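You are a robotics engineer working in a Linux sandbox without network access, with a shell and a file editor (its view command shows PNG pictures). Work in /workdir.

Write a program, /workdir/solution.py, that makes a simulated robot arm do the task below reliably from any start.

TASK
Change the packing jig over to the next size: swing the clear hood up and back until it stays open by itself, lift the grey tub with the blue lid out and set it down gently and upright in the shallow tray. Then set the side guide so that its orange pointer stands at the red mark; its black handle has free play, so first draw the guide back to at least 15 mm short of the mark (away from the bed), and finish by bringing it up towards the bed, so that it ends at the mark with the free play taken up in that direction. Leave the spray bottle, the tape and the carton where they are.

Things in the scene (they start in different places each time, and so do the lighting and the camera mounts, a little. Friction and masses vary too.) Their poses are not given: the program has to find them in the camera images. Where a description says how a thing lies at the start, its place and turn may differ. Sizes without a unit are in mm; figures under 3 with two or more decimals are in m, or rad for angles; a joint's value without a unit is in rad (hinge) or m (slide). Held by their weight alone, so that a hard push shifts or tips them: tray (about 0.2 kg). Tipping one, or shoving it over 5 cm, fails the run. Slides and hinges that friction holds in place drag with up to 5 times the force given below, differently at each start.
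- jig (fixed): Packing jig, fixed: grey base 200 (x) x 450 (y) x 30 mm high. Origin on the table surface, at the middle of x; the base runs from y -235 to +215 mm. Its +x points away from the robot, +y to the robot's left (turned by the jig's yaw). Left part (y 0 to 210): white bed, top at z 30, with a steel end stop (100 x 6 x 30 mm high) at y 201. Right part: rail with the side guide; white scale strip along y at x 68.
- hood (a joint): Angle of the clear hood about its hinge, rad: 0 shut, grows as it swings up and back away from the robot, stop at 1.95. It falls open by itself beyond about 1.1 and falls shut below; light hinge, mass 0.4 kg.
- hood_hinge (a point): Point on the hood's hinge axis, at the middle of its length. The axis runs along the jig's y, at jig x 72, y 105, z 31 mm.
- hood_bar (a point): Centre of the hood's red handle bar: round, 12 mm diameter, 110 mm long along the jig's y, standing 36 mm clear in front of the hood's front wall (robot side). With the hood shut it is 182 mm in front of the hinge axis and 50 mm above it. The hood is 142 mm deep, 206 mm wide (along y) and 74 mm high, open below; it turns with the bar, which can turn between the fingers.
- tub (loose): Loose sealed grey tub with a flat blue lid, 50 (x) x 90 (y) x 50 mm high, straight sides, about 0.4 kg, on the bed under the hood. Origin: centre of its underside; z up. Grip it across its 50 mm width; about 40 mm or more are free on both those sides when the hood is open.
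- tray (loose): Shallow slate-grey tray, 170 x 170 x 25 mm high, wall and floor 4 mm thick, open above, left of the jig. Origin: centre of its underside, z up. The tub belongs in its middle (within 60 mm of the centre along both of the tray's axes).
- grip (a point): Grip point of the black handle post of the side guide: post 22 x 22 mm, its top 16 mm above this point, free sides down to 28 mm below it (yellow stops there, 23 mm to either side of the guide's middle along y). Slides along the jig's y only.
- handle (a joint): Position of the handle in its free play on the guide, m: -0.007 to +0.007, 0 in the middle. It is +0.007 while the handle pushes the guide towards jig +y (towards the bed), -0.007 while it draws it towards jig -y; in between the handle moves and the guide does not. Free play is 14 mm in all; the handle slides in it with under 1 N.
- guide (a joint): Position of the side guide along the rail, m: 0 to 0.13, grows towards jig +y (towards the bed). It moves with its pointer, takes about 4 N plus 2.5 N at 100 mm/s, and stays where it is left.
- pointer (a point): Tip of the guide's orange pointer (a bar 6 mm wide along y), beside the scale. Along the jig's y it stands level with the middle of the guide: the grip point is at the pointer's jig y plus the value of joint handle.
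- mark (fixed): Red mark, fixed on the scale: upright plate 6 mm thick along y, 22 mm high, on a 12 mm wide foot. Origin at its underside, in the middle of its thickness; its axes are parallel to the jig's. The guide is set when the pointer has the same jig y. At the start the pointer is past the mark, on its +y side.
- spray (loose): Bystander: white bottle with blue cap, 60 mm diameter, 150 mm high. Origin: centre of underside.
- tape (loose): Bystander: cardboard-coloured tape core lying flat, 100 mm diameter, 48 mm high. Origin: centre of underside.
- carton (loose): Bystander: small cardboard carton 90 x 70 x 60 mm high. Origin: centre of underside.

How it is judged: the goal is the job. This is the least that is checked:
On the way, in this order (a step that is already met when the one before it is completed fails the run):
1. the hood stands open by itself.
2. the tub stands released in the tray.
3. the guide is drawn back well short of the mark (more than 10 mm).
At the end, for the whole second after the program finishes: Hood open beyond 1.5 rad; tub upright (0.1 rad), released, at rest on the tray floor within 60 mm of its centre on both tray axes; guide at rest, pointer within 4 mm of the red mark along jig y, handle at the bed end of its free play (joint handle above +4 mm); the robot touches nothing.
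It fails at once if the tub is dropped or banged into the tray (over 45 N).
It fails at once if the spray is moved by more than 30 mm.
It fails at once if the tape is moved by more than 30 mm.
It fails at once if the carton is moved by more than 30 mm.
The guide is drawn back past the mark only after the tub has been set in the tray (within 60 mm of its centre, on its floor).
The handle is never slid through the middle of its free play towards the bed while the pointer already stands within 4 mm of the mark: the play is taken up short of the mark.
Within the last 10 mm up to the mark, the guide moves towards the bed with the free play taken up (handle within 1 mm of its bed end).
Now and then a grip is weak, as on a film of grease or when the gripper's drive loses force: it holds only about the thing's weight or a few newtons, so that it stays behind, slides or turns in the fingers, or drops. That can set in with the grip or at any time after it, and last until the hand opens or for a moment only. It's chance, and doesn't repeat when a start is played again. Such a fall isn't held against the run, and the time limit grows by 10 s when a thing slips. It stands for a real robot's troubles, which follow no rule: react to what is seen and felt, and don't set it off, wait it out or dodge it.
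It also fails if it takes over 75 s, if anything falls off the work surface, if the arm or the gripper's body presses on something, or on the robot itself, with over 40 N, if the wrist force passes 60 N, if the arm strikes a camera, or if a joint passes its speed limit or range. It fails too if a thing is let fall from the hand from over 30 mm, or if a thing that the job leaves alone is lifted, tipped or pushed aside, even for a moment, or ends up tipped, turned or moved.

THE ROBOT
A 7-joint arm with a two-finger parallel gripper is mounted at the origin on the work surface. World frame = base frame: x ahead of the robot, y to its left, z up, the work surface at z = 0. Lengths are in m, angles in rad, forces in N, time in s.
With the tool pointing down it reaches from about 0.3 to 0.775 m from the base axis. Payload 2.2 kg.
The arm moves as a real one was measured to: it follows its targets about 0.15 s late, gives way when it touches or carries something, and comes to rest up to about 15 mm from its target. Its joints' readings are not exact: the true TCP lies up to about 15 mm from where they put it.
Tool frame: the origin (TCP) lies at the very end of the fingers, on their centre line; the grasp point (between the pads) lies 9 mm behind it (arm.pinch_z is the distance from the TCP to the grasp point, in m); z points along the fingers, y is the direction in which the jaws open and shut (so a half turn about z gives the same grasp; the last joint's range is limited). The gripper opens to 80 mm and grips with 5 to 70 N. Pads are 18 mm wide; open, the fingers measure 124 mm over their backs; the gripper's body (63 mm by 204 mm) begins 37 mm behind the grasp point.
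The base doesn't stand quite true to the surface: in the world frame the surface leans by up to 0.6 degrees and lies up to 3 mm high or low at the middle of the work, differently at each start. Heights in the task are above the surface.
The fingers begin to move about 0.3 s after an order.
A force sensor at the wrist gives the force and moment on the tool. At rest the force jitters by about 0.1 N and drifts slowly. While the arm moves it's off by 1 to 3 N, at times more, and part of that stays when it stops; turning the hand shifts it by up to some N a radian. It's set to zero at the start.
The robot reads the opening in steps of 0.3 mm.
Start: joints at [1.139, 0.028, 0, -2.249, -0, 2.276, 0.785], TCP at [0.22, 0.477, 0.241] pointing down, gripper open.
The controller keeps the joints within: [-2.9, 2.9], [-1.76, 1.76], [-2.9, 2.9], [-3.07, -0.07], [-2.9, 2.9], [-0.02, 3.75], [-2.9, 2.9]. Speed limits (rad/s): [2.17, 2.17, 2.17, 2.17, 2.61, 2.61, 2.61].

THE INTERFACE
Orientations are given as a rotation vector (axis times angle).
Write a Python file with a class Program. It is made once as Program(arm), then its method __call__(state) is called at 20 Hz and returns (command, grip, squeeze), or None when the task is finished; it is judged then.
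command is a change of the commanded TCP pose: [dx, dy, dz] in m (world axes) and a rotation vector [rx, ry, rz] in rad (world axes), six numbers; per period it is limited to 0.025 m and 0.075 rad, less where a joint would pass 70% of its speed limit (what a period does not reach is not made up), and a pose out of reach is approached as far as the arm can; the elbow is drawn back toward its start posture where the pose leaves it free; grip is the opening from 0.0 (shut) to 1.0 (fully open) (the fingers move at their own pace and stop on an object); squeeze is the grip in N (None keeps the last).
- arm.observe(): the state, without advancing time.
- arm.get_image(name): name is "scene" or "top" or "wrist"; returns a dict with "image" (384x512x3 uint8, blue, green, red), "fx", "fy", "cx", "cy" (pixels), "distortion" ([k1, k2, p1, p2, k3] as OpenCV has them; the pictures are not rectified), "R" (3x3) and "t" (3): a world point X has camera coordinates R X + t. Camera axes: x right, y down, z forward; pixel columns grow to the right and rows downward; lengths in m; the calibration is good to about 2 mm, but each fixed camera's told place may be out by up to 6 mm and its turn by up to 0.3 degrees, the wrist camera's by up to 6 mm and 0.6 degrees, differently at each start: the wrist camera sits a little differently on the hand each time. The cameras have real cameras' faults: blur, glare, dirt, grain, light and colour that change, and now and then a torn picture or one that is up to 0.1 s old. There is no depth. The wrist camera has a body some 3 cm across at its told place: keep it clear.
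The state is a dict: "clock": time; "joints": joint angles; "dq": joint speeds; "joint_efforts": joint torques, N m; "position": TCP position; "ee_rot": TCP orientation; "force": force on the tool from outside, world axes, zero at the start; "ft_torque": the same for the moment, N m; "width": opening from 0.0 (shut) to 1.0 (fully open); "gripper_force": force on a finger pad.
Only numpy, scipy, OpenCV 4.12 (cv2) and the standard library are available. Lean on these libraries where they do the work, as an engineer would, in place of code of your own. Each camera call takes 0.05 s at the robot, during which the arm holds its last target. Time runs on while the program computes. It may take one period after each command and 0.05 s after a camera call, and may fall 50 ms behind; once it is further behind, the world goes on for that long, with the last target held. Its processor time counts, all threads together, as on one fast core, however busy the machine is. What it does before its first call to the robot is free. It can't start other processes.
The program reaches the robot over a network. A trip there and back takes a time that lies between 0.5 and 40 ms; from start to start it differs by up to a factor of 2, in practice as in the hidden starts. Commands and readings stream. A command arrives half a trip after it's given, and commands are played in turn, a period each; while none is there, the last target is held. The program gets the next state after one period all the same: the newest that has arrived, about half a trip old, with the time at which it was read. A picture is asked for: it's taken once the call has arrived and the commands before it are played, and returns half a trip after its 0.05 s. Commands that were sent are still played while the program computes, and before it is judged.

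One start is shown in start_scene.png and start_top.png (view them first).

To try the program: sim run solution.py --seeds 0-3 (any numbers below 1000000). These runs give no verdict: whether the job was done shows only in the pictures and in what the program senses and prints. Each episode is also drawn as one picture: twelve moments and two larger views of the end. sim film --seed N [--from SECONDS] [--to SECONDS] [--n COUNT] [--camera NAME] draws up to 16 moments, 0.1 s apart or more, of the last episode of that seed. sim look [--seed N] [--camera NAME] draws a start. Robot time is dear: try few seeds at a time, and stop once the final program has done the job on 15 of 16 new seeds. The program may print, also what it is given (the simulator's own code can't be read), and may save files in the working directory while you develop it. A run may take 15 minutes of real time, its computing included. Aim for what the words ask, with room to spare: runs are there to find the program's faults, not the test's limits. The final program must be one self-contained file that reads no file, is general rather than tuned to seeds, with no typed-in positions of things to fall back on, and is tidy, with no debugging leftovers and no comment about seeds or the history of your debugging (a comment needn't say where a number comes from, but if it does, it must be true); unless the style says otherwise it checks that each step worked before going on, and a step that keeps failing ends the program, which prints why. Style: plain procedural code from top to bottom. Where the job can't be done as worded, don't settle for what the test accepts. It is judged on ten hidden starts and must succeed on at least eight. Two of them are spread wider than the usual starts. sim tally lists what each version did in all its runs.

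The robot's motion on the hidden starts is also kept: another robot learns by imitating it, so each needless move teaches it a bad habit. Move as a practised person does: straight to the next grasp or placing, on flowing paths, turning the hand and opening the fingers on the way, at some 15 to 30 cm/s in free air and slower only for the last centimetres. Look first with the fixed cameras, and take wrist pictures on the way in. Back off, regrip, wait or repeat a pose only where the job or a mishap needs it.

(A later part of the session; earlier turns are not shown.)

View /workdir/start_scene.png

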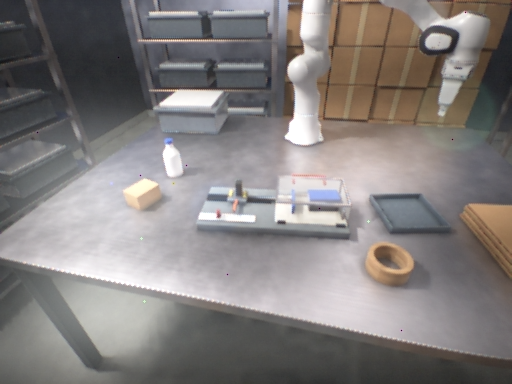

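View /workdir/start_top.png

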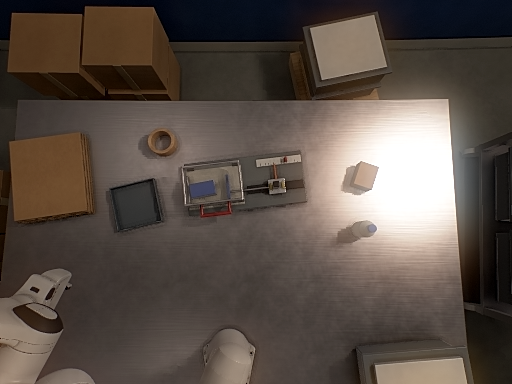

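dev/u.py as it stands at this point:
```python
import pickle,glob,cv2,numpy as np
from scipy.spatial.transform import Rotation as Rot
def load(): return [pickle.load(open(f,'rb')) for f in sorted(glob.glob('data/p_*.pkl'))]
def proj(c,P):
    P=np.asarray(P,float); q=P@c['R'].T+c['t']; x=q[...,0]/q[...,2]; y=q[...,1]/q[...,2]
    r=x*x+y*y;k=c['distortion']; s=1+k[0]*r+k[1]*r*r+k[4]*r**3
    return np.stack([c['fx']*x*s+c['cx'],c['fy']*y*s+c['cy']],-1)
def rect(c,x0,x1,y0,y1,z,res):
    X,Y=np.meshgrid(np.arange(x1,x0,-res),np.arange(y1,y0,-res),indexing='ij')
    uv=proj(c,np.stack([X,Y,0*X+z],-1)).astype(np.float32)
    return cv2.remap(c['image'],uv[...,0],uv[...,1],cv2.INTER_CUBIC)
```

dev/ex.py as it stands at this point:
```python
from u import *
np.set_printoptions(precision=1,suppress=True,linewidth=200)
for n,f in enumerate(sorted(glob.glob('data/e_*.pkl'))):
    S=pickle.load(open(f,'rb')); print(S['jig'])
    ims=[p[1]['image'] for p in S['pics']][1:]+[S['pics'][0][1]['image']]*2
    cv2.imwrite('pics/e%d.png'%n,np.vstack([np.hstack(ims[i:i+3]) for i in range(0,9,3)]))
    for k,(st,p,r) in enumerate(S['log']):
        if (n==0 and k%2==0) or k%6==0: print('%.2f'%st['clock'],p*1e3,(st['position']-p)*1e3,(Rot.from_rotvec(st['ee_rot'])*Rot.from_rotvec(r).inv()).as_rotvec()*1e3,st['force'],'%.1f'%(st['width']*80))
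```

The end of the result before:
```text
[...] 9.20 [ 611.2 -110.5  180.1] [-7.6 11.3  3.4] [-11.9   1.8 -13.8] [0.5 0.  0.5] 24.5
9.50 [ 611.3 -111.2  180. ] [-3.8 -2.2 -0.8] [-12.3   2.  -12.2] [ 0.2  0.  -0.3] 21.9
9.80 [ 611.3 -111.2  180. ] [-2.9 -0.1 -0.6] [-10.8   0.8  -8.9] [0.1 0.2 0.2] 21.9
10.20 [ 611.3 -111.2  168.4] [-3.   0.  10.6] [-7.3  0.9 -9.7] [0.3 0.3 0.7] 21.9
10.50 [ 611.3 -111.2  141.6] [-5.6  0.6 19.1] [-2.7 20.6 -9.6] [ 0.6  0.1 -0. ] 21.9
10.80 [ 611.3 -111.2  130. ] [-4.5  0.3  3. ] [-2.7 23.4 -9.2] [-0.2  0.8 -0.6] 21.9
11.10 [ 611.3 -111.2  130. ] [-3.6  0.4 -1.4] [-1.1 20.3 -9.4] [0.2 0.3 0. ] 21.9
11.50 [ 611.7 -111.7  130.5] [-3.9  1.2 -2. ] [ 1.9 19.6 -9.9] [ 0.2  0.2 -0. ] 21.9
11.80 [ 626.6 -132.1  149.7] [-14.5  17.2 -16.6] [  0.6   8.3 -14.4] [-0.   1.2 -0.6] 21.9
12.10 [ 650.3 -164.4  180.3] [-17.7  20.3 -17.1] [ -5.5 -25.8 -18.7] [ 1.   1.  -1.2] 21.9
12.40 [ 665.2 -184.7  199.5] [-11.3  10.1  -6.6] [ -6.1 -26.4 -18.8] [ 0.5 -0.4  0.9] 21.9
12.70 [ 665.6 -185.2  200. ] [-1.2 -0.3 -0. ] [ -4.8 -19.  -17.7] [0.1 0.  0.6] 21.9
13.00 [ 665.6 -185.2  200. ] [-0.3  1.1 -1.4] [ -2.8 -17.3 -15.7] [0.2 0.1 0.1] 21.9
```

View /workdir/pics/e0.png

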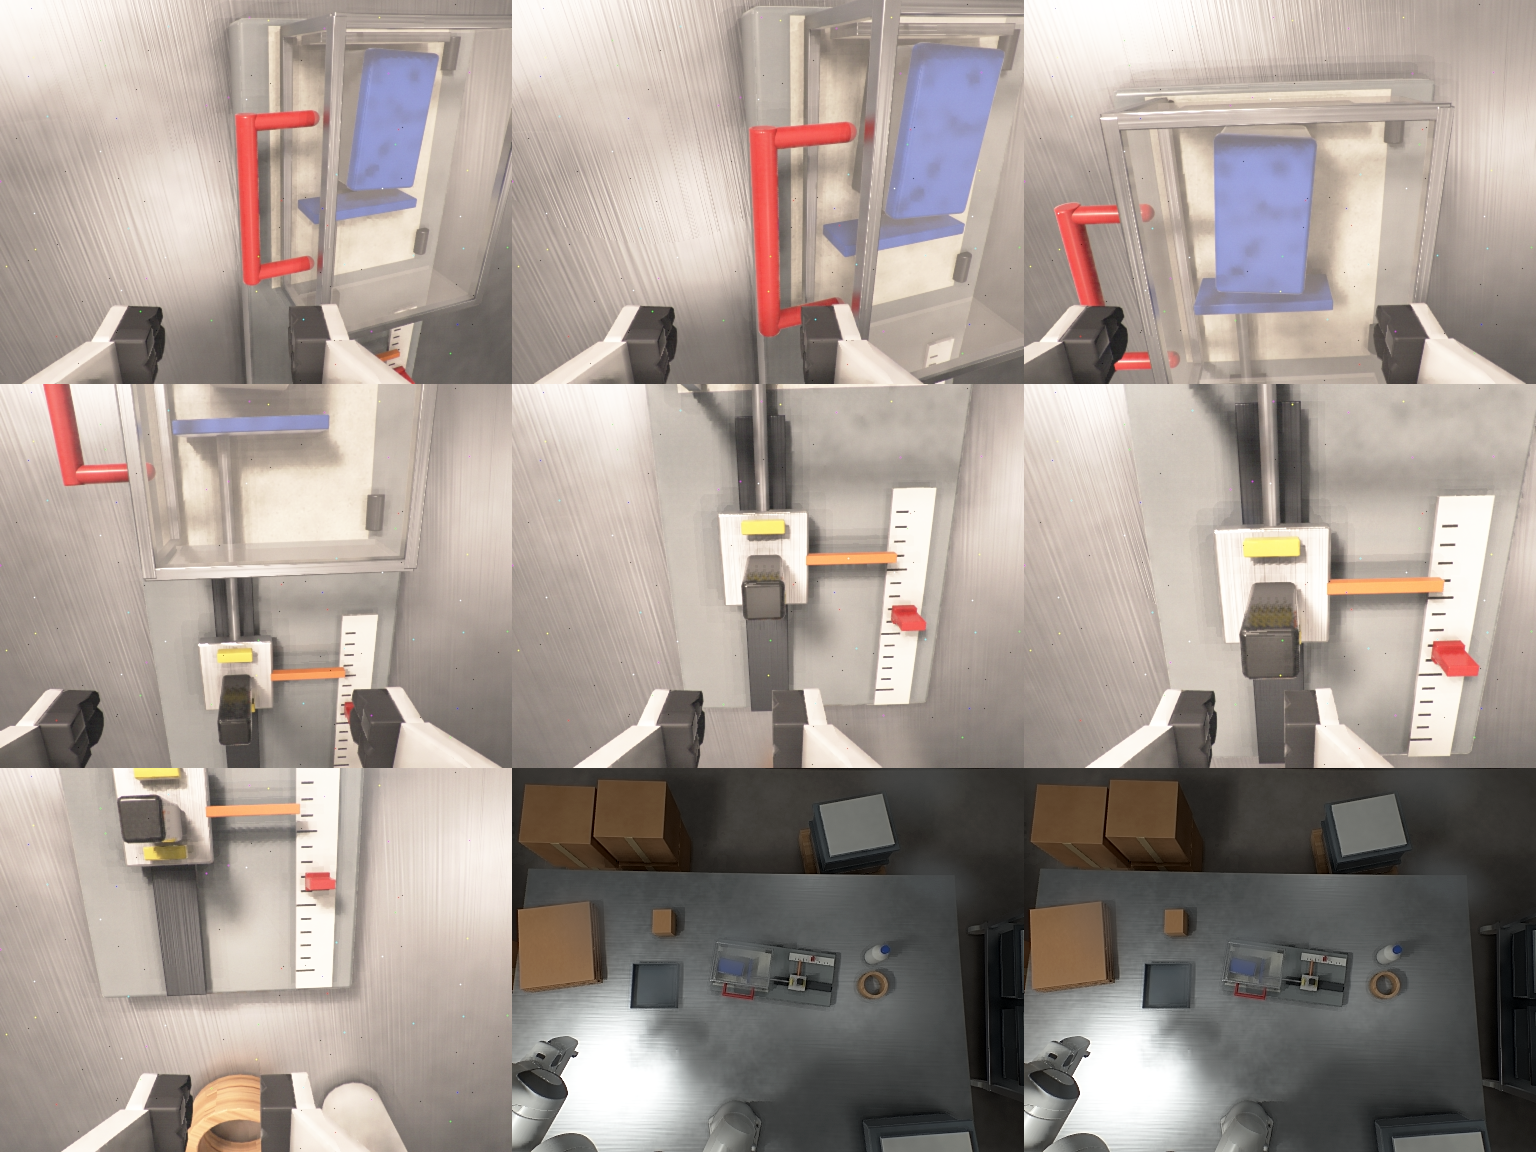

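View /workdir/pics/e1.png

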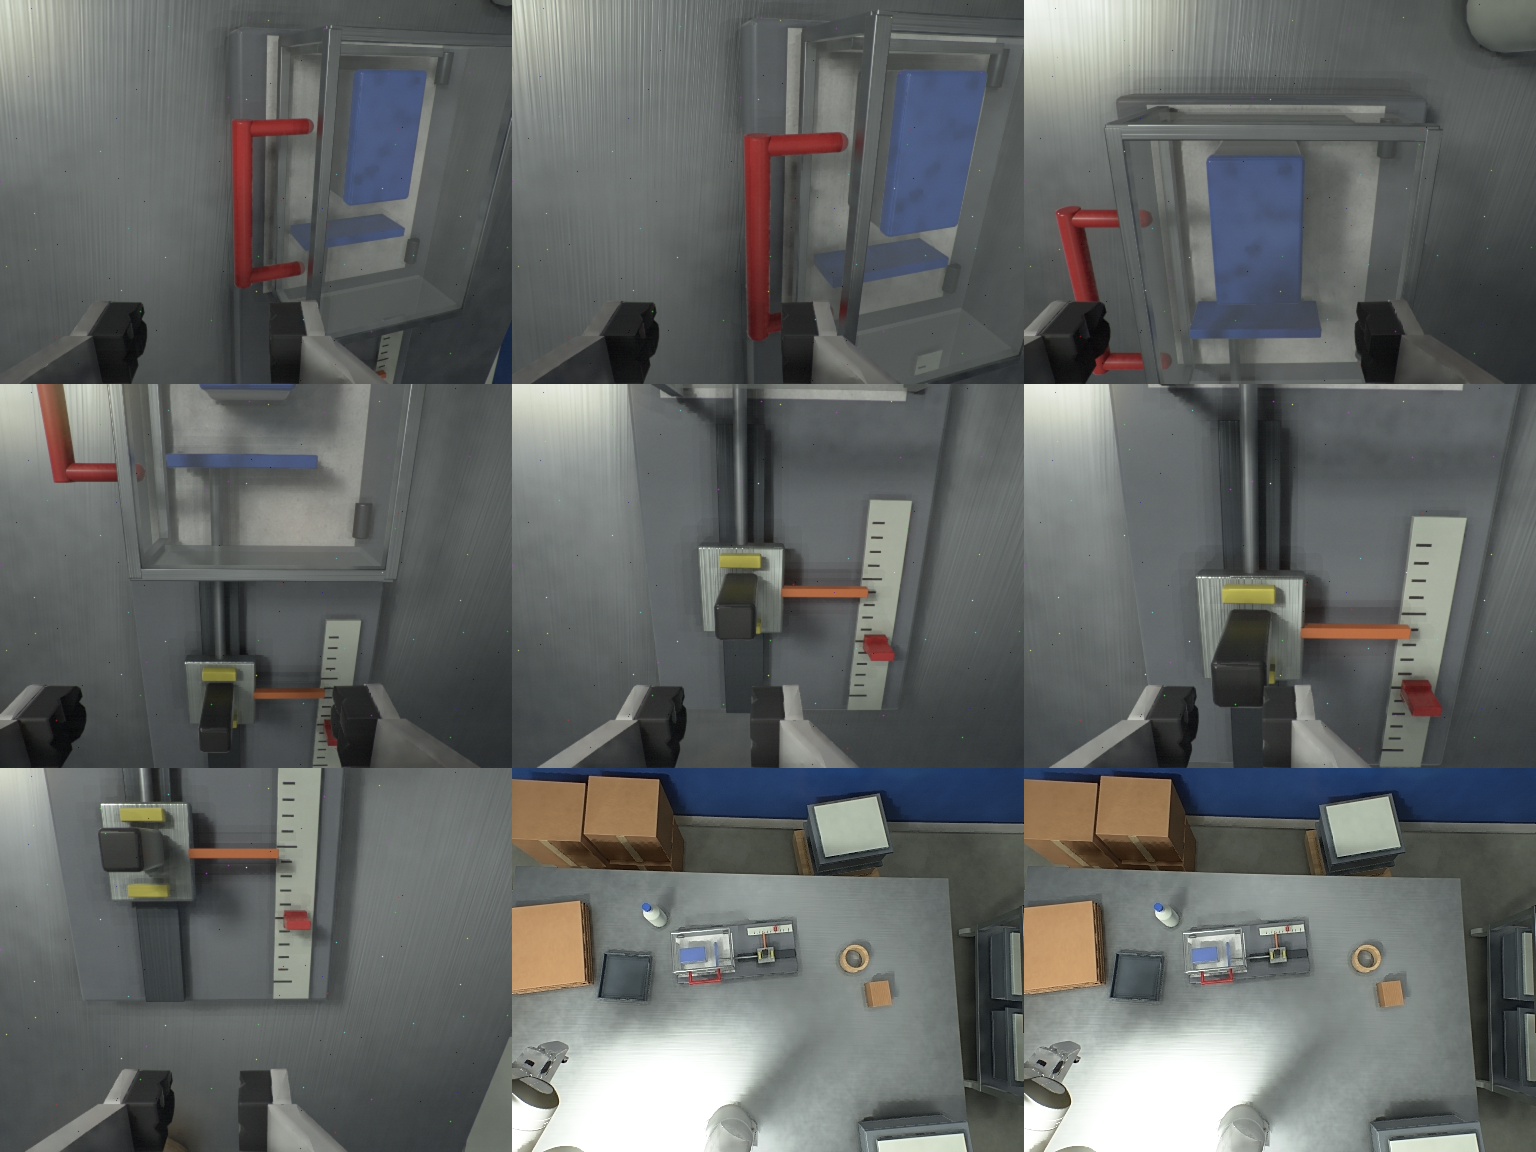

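```bash
cd /workdir; cat > dev/z.py <<'E'
from u import *
Ss=[pickle.load(open(f,'rb')) for f in sorted(glob.glob('data/e_*.pkl'))]
def crop(im,x,y,w,h,k):
    c=cv2.resize(im[y:y+h,x:x+w],None,fx=k,fy=k,interpolation=cv2.INTER_CUBIC)
    for u in range((x+19)//20*20,x+w,20):
        X=int((u-x+.5)*k); cv2.line(c,(X,0),(X,10),(0,255,0)); cv2.putText(c,str(u),(X,22),0,.4,(0,255,0))
    for v in range((y+19)//20*20,y+h,20):
        Y=int((v-y+.5)*k); cv2.line(c,(0,Y),(10,Y),(0,255,0)); cv2.putText(c,str(v),(12,Y),0,.4,(0,255,0))
    return c
S=Ss[0]
a=crop(S['pics'][6][1]['image'],110,104,380,280,4); b=crop(S['pics'][7][1]['image'],90,0,380,150,4)
cv2.imwrite('pics/z.png',np.vstack([a,b]))
ds=load()
cv2.imwrite('pics/z2.png',np.vstack([np.hstack([crop((255*(ds[i]['wrist']['image']/255.)**.6).astype(np.uint8),x,264,130,120,4) for x in (0,310) for i in [j]]+[crop((255*(ds[j+1]['wrist']['image']/255.)**.6).astype(np.uint8),310,264,130,120,4)]) for j in (0,3,6)]))
E
python3 dev/z.py
```

View /workdir/pics/z.png

View /workdir/pics/z2.png

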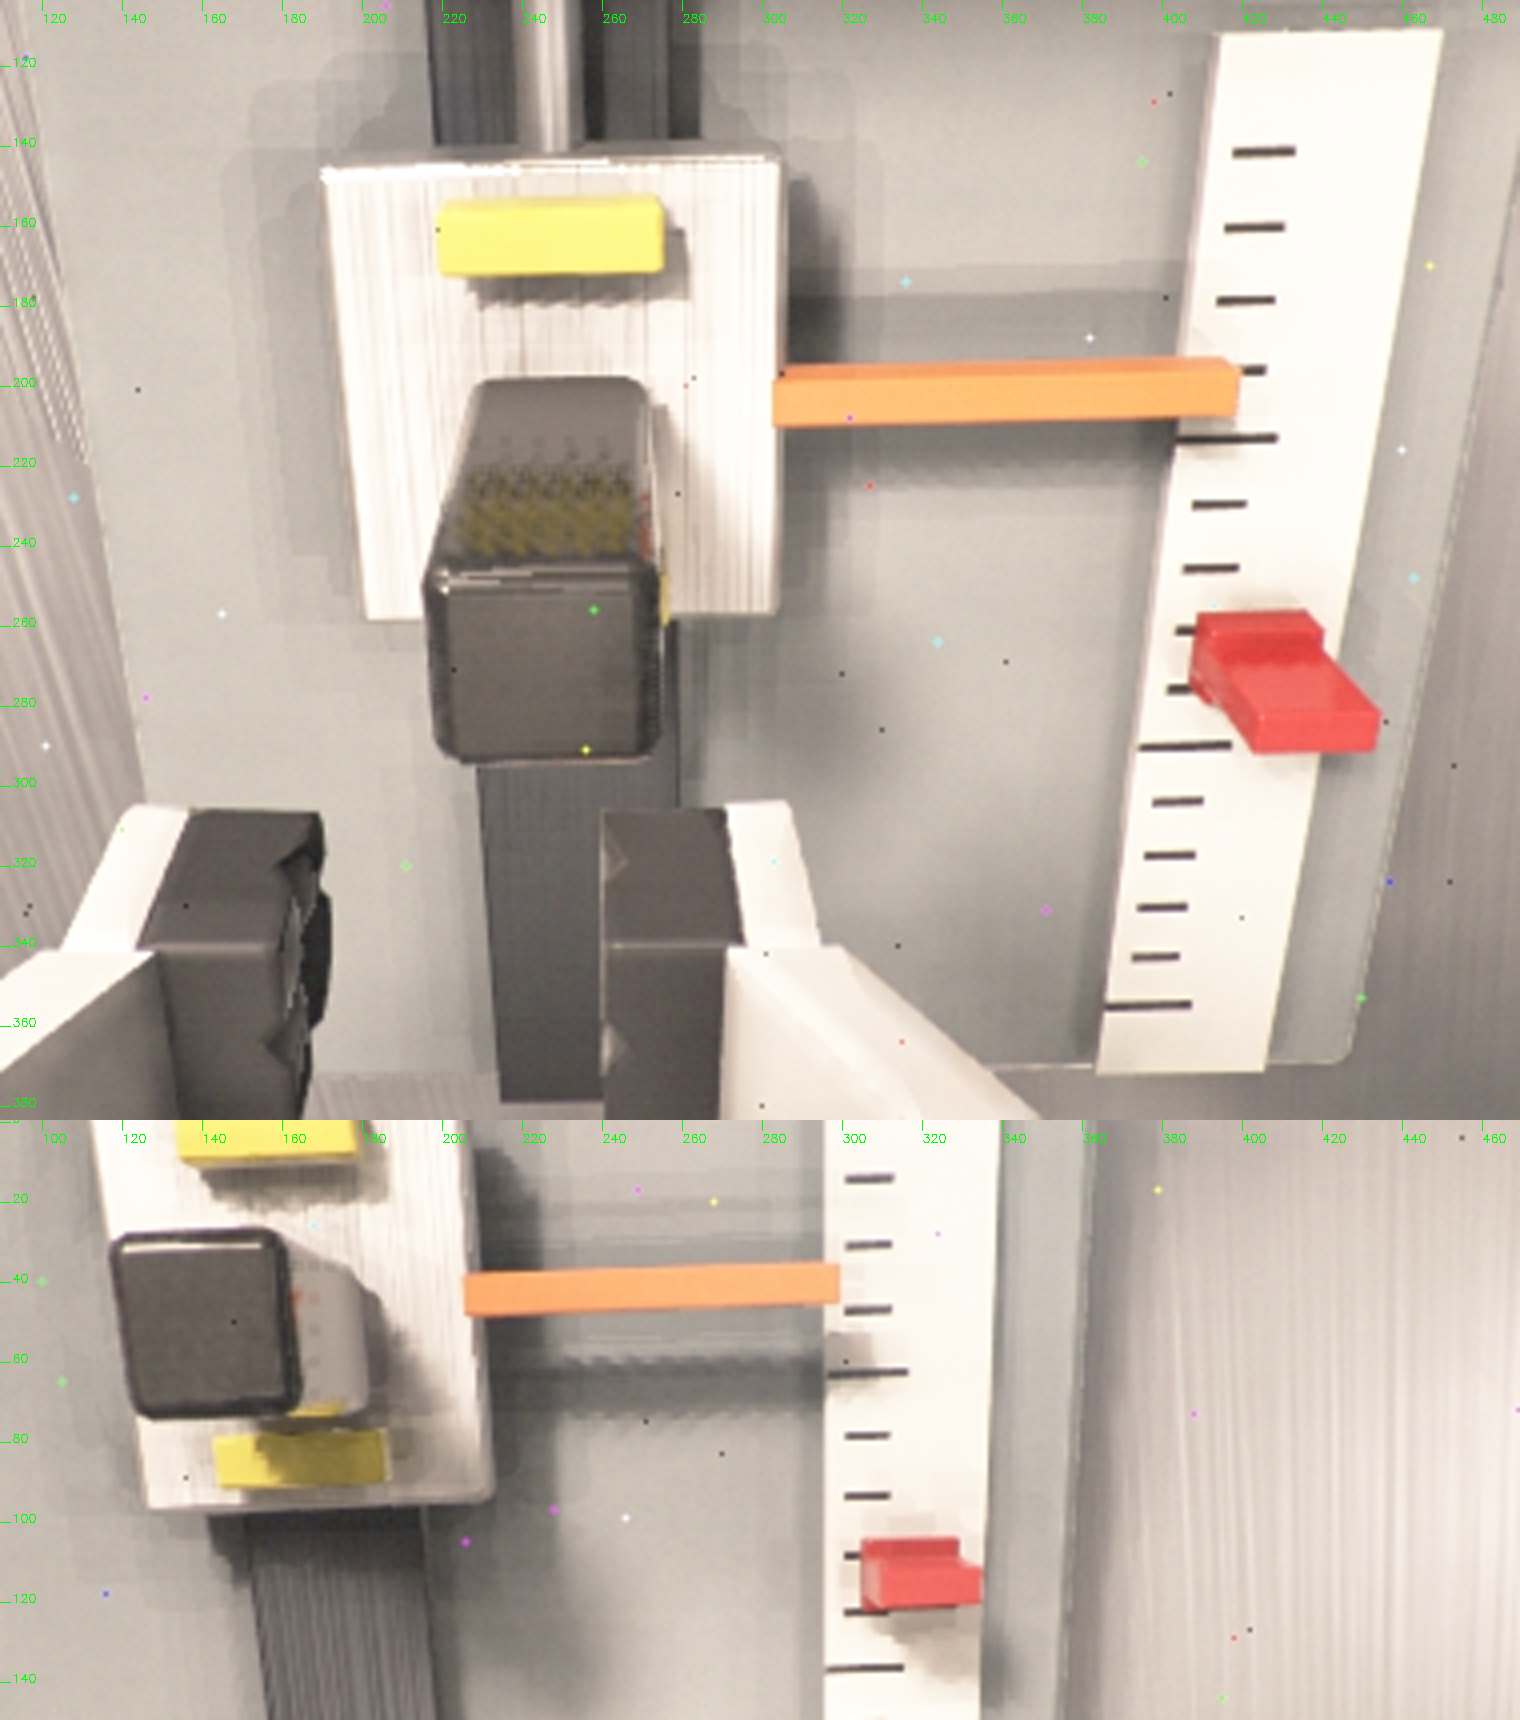

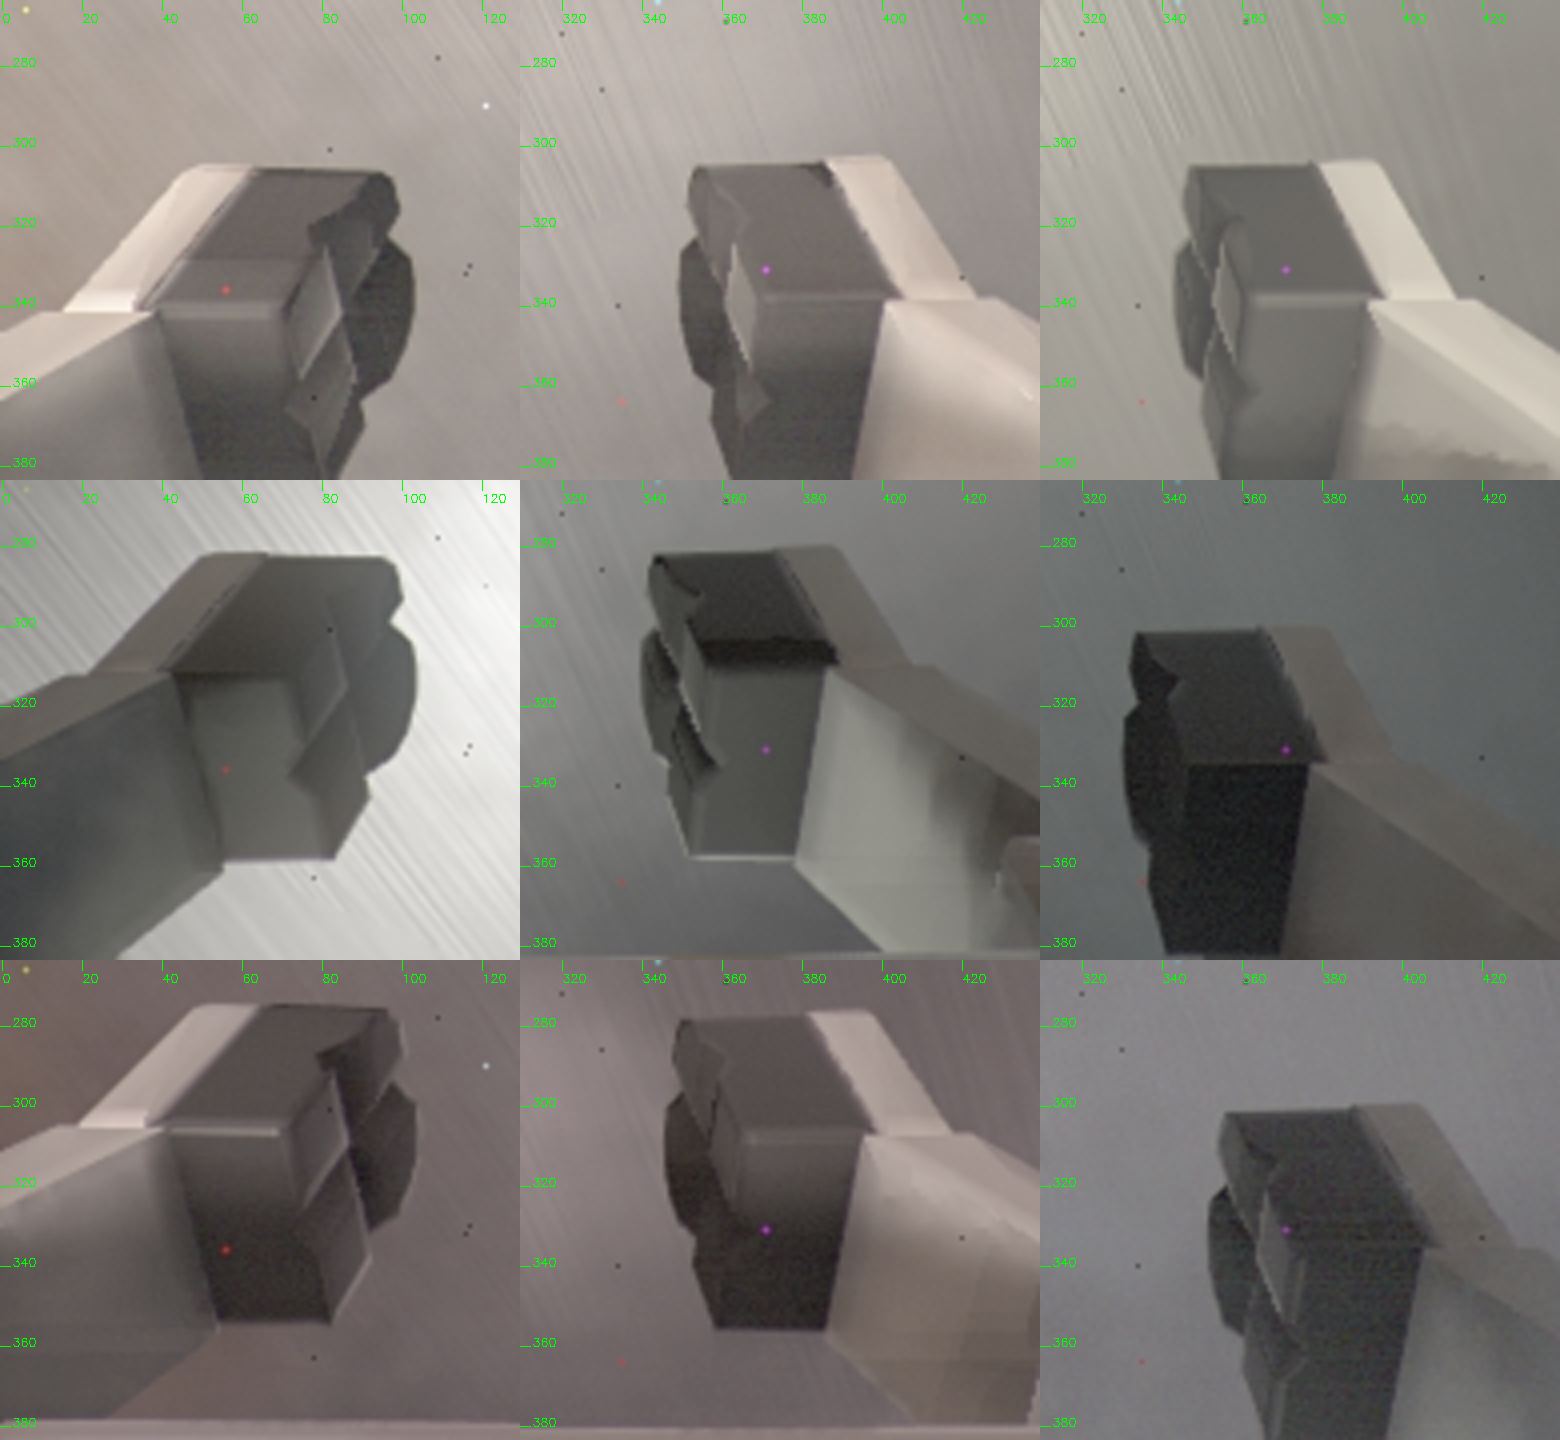

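```bash
cd /workdir; cat > dev/tri.py <<'E'
from u import *
from scipy.optimize import least_squares
np.set_printoptions(precision=1,suppress=True,linewidth=200)
S=pickle.load(open(sorted(glob.glob('data/e_*.pkl'))[0],'rb')); o,a=S['jig']; Rj=Rot.from_rotvec([0,0,a]).as_matrix()
c5,c6=S['pics'][6][1],S['pics'][7][1]
A=lambda X,Y:np.array([110+X/4-.5,104+Y/4-.5]); B=lambda X,Y:np.array([90+X/4-.5,(Y-1120)/4-.5])
pts=dict(tip1=((1241,367),(838,1263)),tip2=((1238,414),(839,1301)),root1=((774,378),(465,1275)),root2=((774,427),(466,1317)),
m1=((1256,714),(880,1575)),m2=((1381,712),(982,1572)),m3=((1375,749),(982,1604)),m4=((1253,752),(882,1606)),f1=((1198,613),(862,1540)),f2=((1305,611),(958,1538)),
p1=((425,570),(108,1235)),p2=((660,565),(282,1228)),p3=((660,760),(303,1412)),p4=((437,765),(128,1420)),y1=((441,274),(182,1157)),y2=((664,270),(360,1153)),c3=((777,611),(490,1500)),c4=((367,619),(148,1508)),
t1=((1277,438),(908,1372)),t2=((1231,745),(904,1667)),t1l=((1176,440),(828,1375)))
for k,(p,q) in pts.items():
    r=least_squares(lambda X:np.r_[proj(c5,o+Rj@X)-A(*p),proj(c6,o+Rj@X)-B(*q)],[0,-.1,.05]); print(k,r.x*1e3,r.fun)
for p in [(1216,33),(1443,30),(1265,1071),(1097,1073)]:
    print(least_squares(lambda X:proj(c5,o+Rj@np.r_[X,.031])-A(*p),[0,-.1]).x*1e3)
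w0,w1,w2=[S['pics'][i][1] for i in (1,2,3)]
for k,v in dict(barA=((245,117),(250,129),(44,207)),lidA=((369,49),(408,44),(191,138)),lidB=((437,54),(490,47),(291,138)),plate=((416,202),(452,226),(309,310)),plateL=((313,222),(331,253),(171,315))).items():
    r=least_squares(lambda X:np.concatenate([proj(c,o+Rj@X)-p for c,p in zip((w0,w1,w2),v)]),[0,.1,.05]); print(k,r.x*1e3,r.fun)
E
python3 dev/tri.py
```

```text
tip1 [  64.7 -107.2   59.2] [-1.8  1.1  2.3 -1.5]
tip2 [  64.6 -112.9   60.6] [-1.7  1.   2.  -1.3]
root1 [   6.9 -108.4   58.7] [-1.3  0.6  1.6 -0.8]
root2 [   6.9 -114.5   59.9] [-1.4  0.7  1.7 -0.9]
m1 [  71.7 -154.5   64.5] [-1.7  1.   2.1 -1.2]
m2 [  88.2 -154.2   64.8] [-1.7  1.   2.1 -1.3]
m3 [  88.1 -159.3   65.6] [-1.5  0.9  1.8 -1.1]
m4 [  71.7 -159.4   65.8] [-1.4  0.8  1.7 -1. ]
f1 [  71.8 -151.3   43.6] [-1.4  0.8  1.6 -1. ]
f2 [  88.4 -151.6   42.4] [-0.8  0.5  1.  -0.6]
p1 [ -29.7 -106.7  110.8] [-1.1  0.4  1.4 -0.6]
p2 [  -8.8 -106.2  110.7] [-1.5  0.6  2.  -0.9]
p3 [  -8.5 -127.3  110.6] [-1.2  0.5  1.5 -0.7]
p4 [ -29.8 -127.6  111.1] [-1.5  0.6  2.  -0.7]
y1 [-32.8 -92.2  66.3] [-0.8  0.3  1.  -0.4]
y2 [ -7.  -92.1  65.6] [-0.9  0.4  1.2 -0.6]
c3 [   8.7 -142.5   57.1] [-1.2  0.6  1.5 -0.7]
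c4 [ -46.2 -142.3   59.7] [-1.4  0.5  1.6 -0.6]
t1 [  78.7 -123.5   43.8] [-1.4  0.9  1.7 -1.1]
t2 [  79.8 -173.8   44.3] [-1.3  0.7  1.5 -0.9]
t1l [  65.2 -124.    43. ] [-1.2  0.7  1.4 -0.9]
[ 68.6 -69.1]
[ 99.3 -68.8]
[ 104.4 -253.2]
[  74.3 -253.7]
barA [-107.   150.7   91.5] [ 0.5 -1.4  0.1  2.7 -0.4 -2.1]
lidA [-27.6 185.9  87.8] [ 1.3  0.7  0.1  3.1 -1.2 -3.9]
lidB [ 22.4 184.6  88.6] [ 1.  -1.4  0.1  3.6 -0.7 -2.5]
plate [38.1 71.8 75.4] [ 2.   2.   1.   5.2 -1.4 -6.9]
plateL [-52.   67.7  73.7] [ 1.3  1.1  0.7  4.  -1.  -5.5]
```

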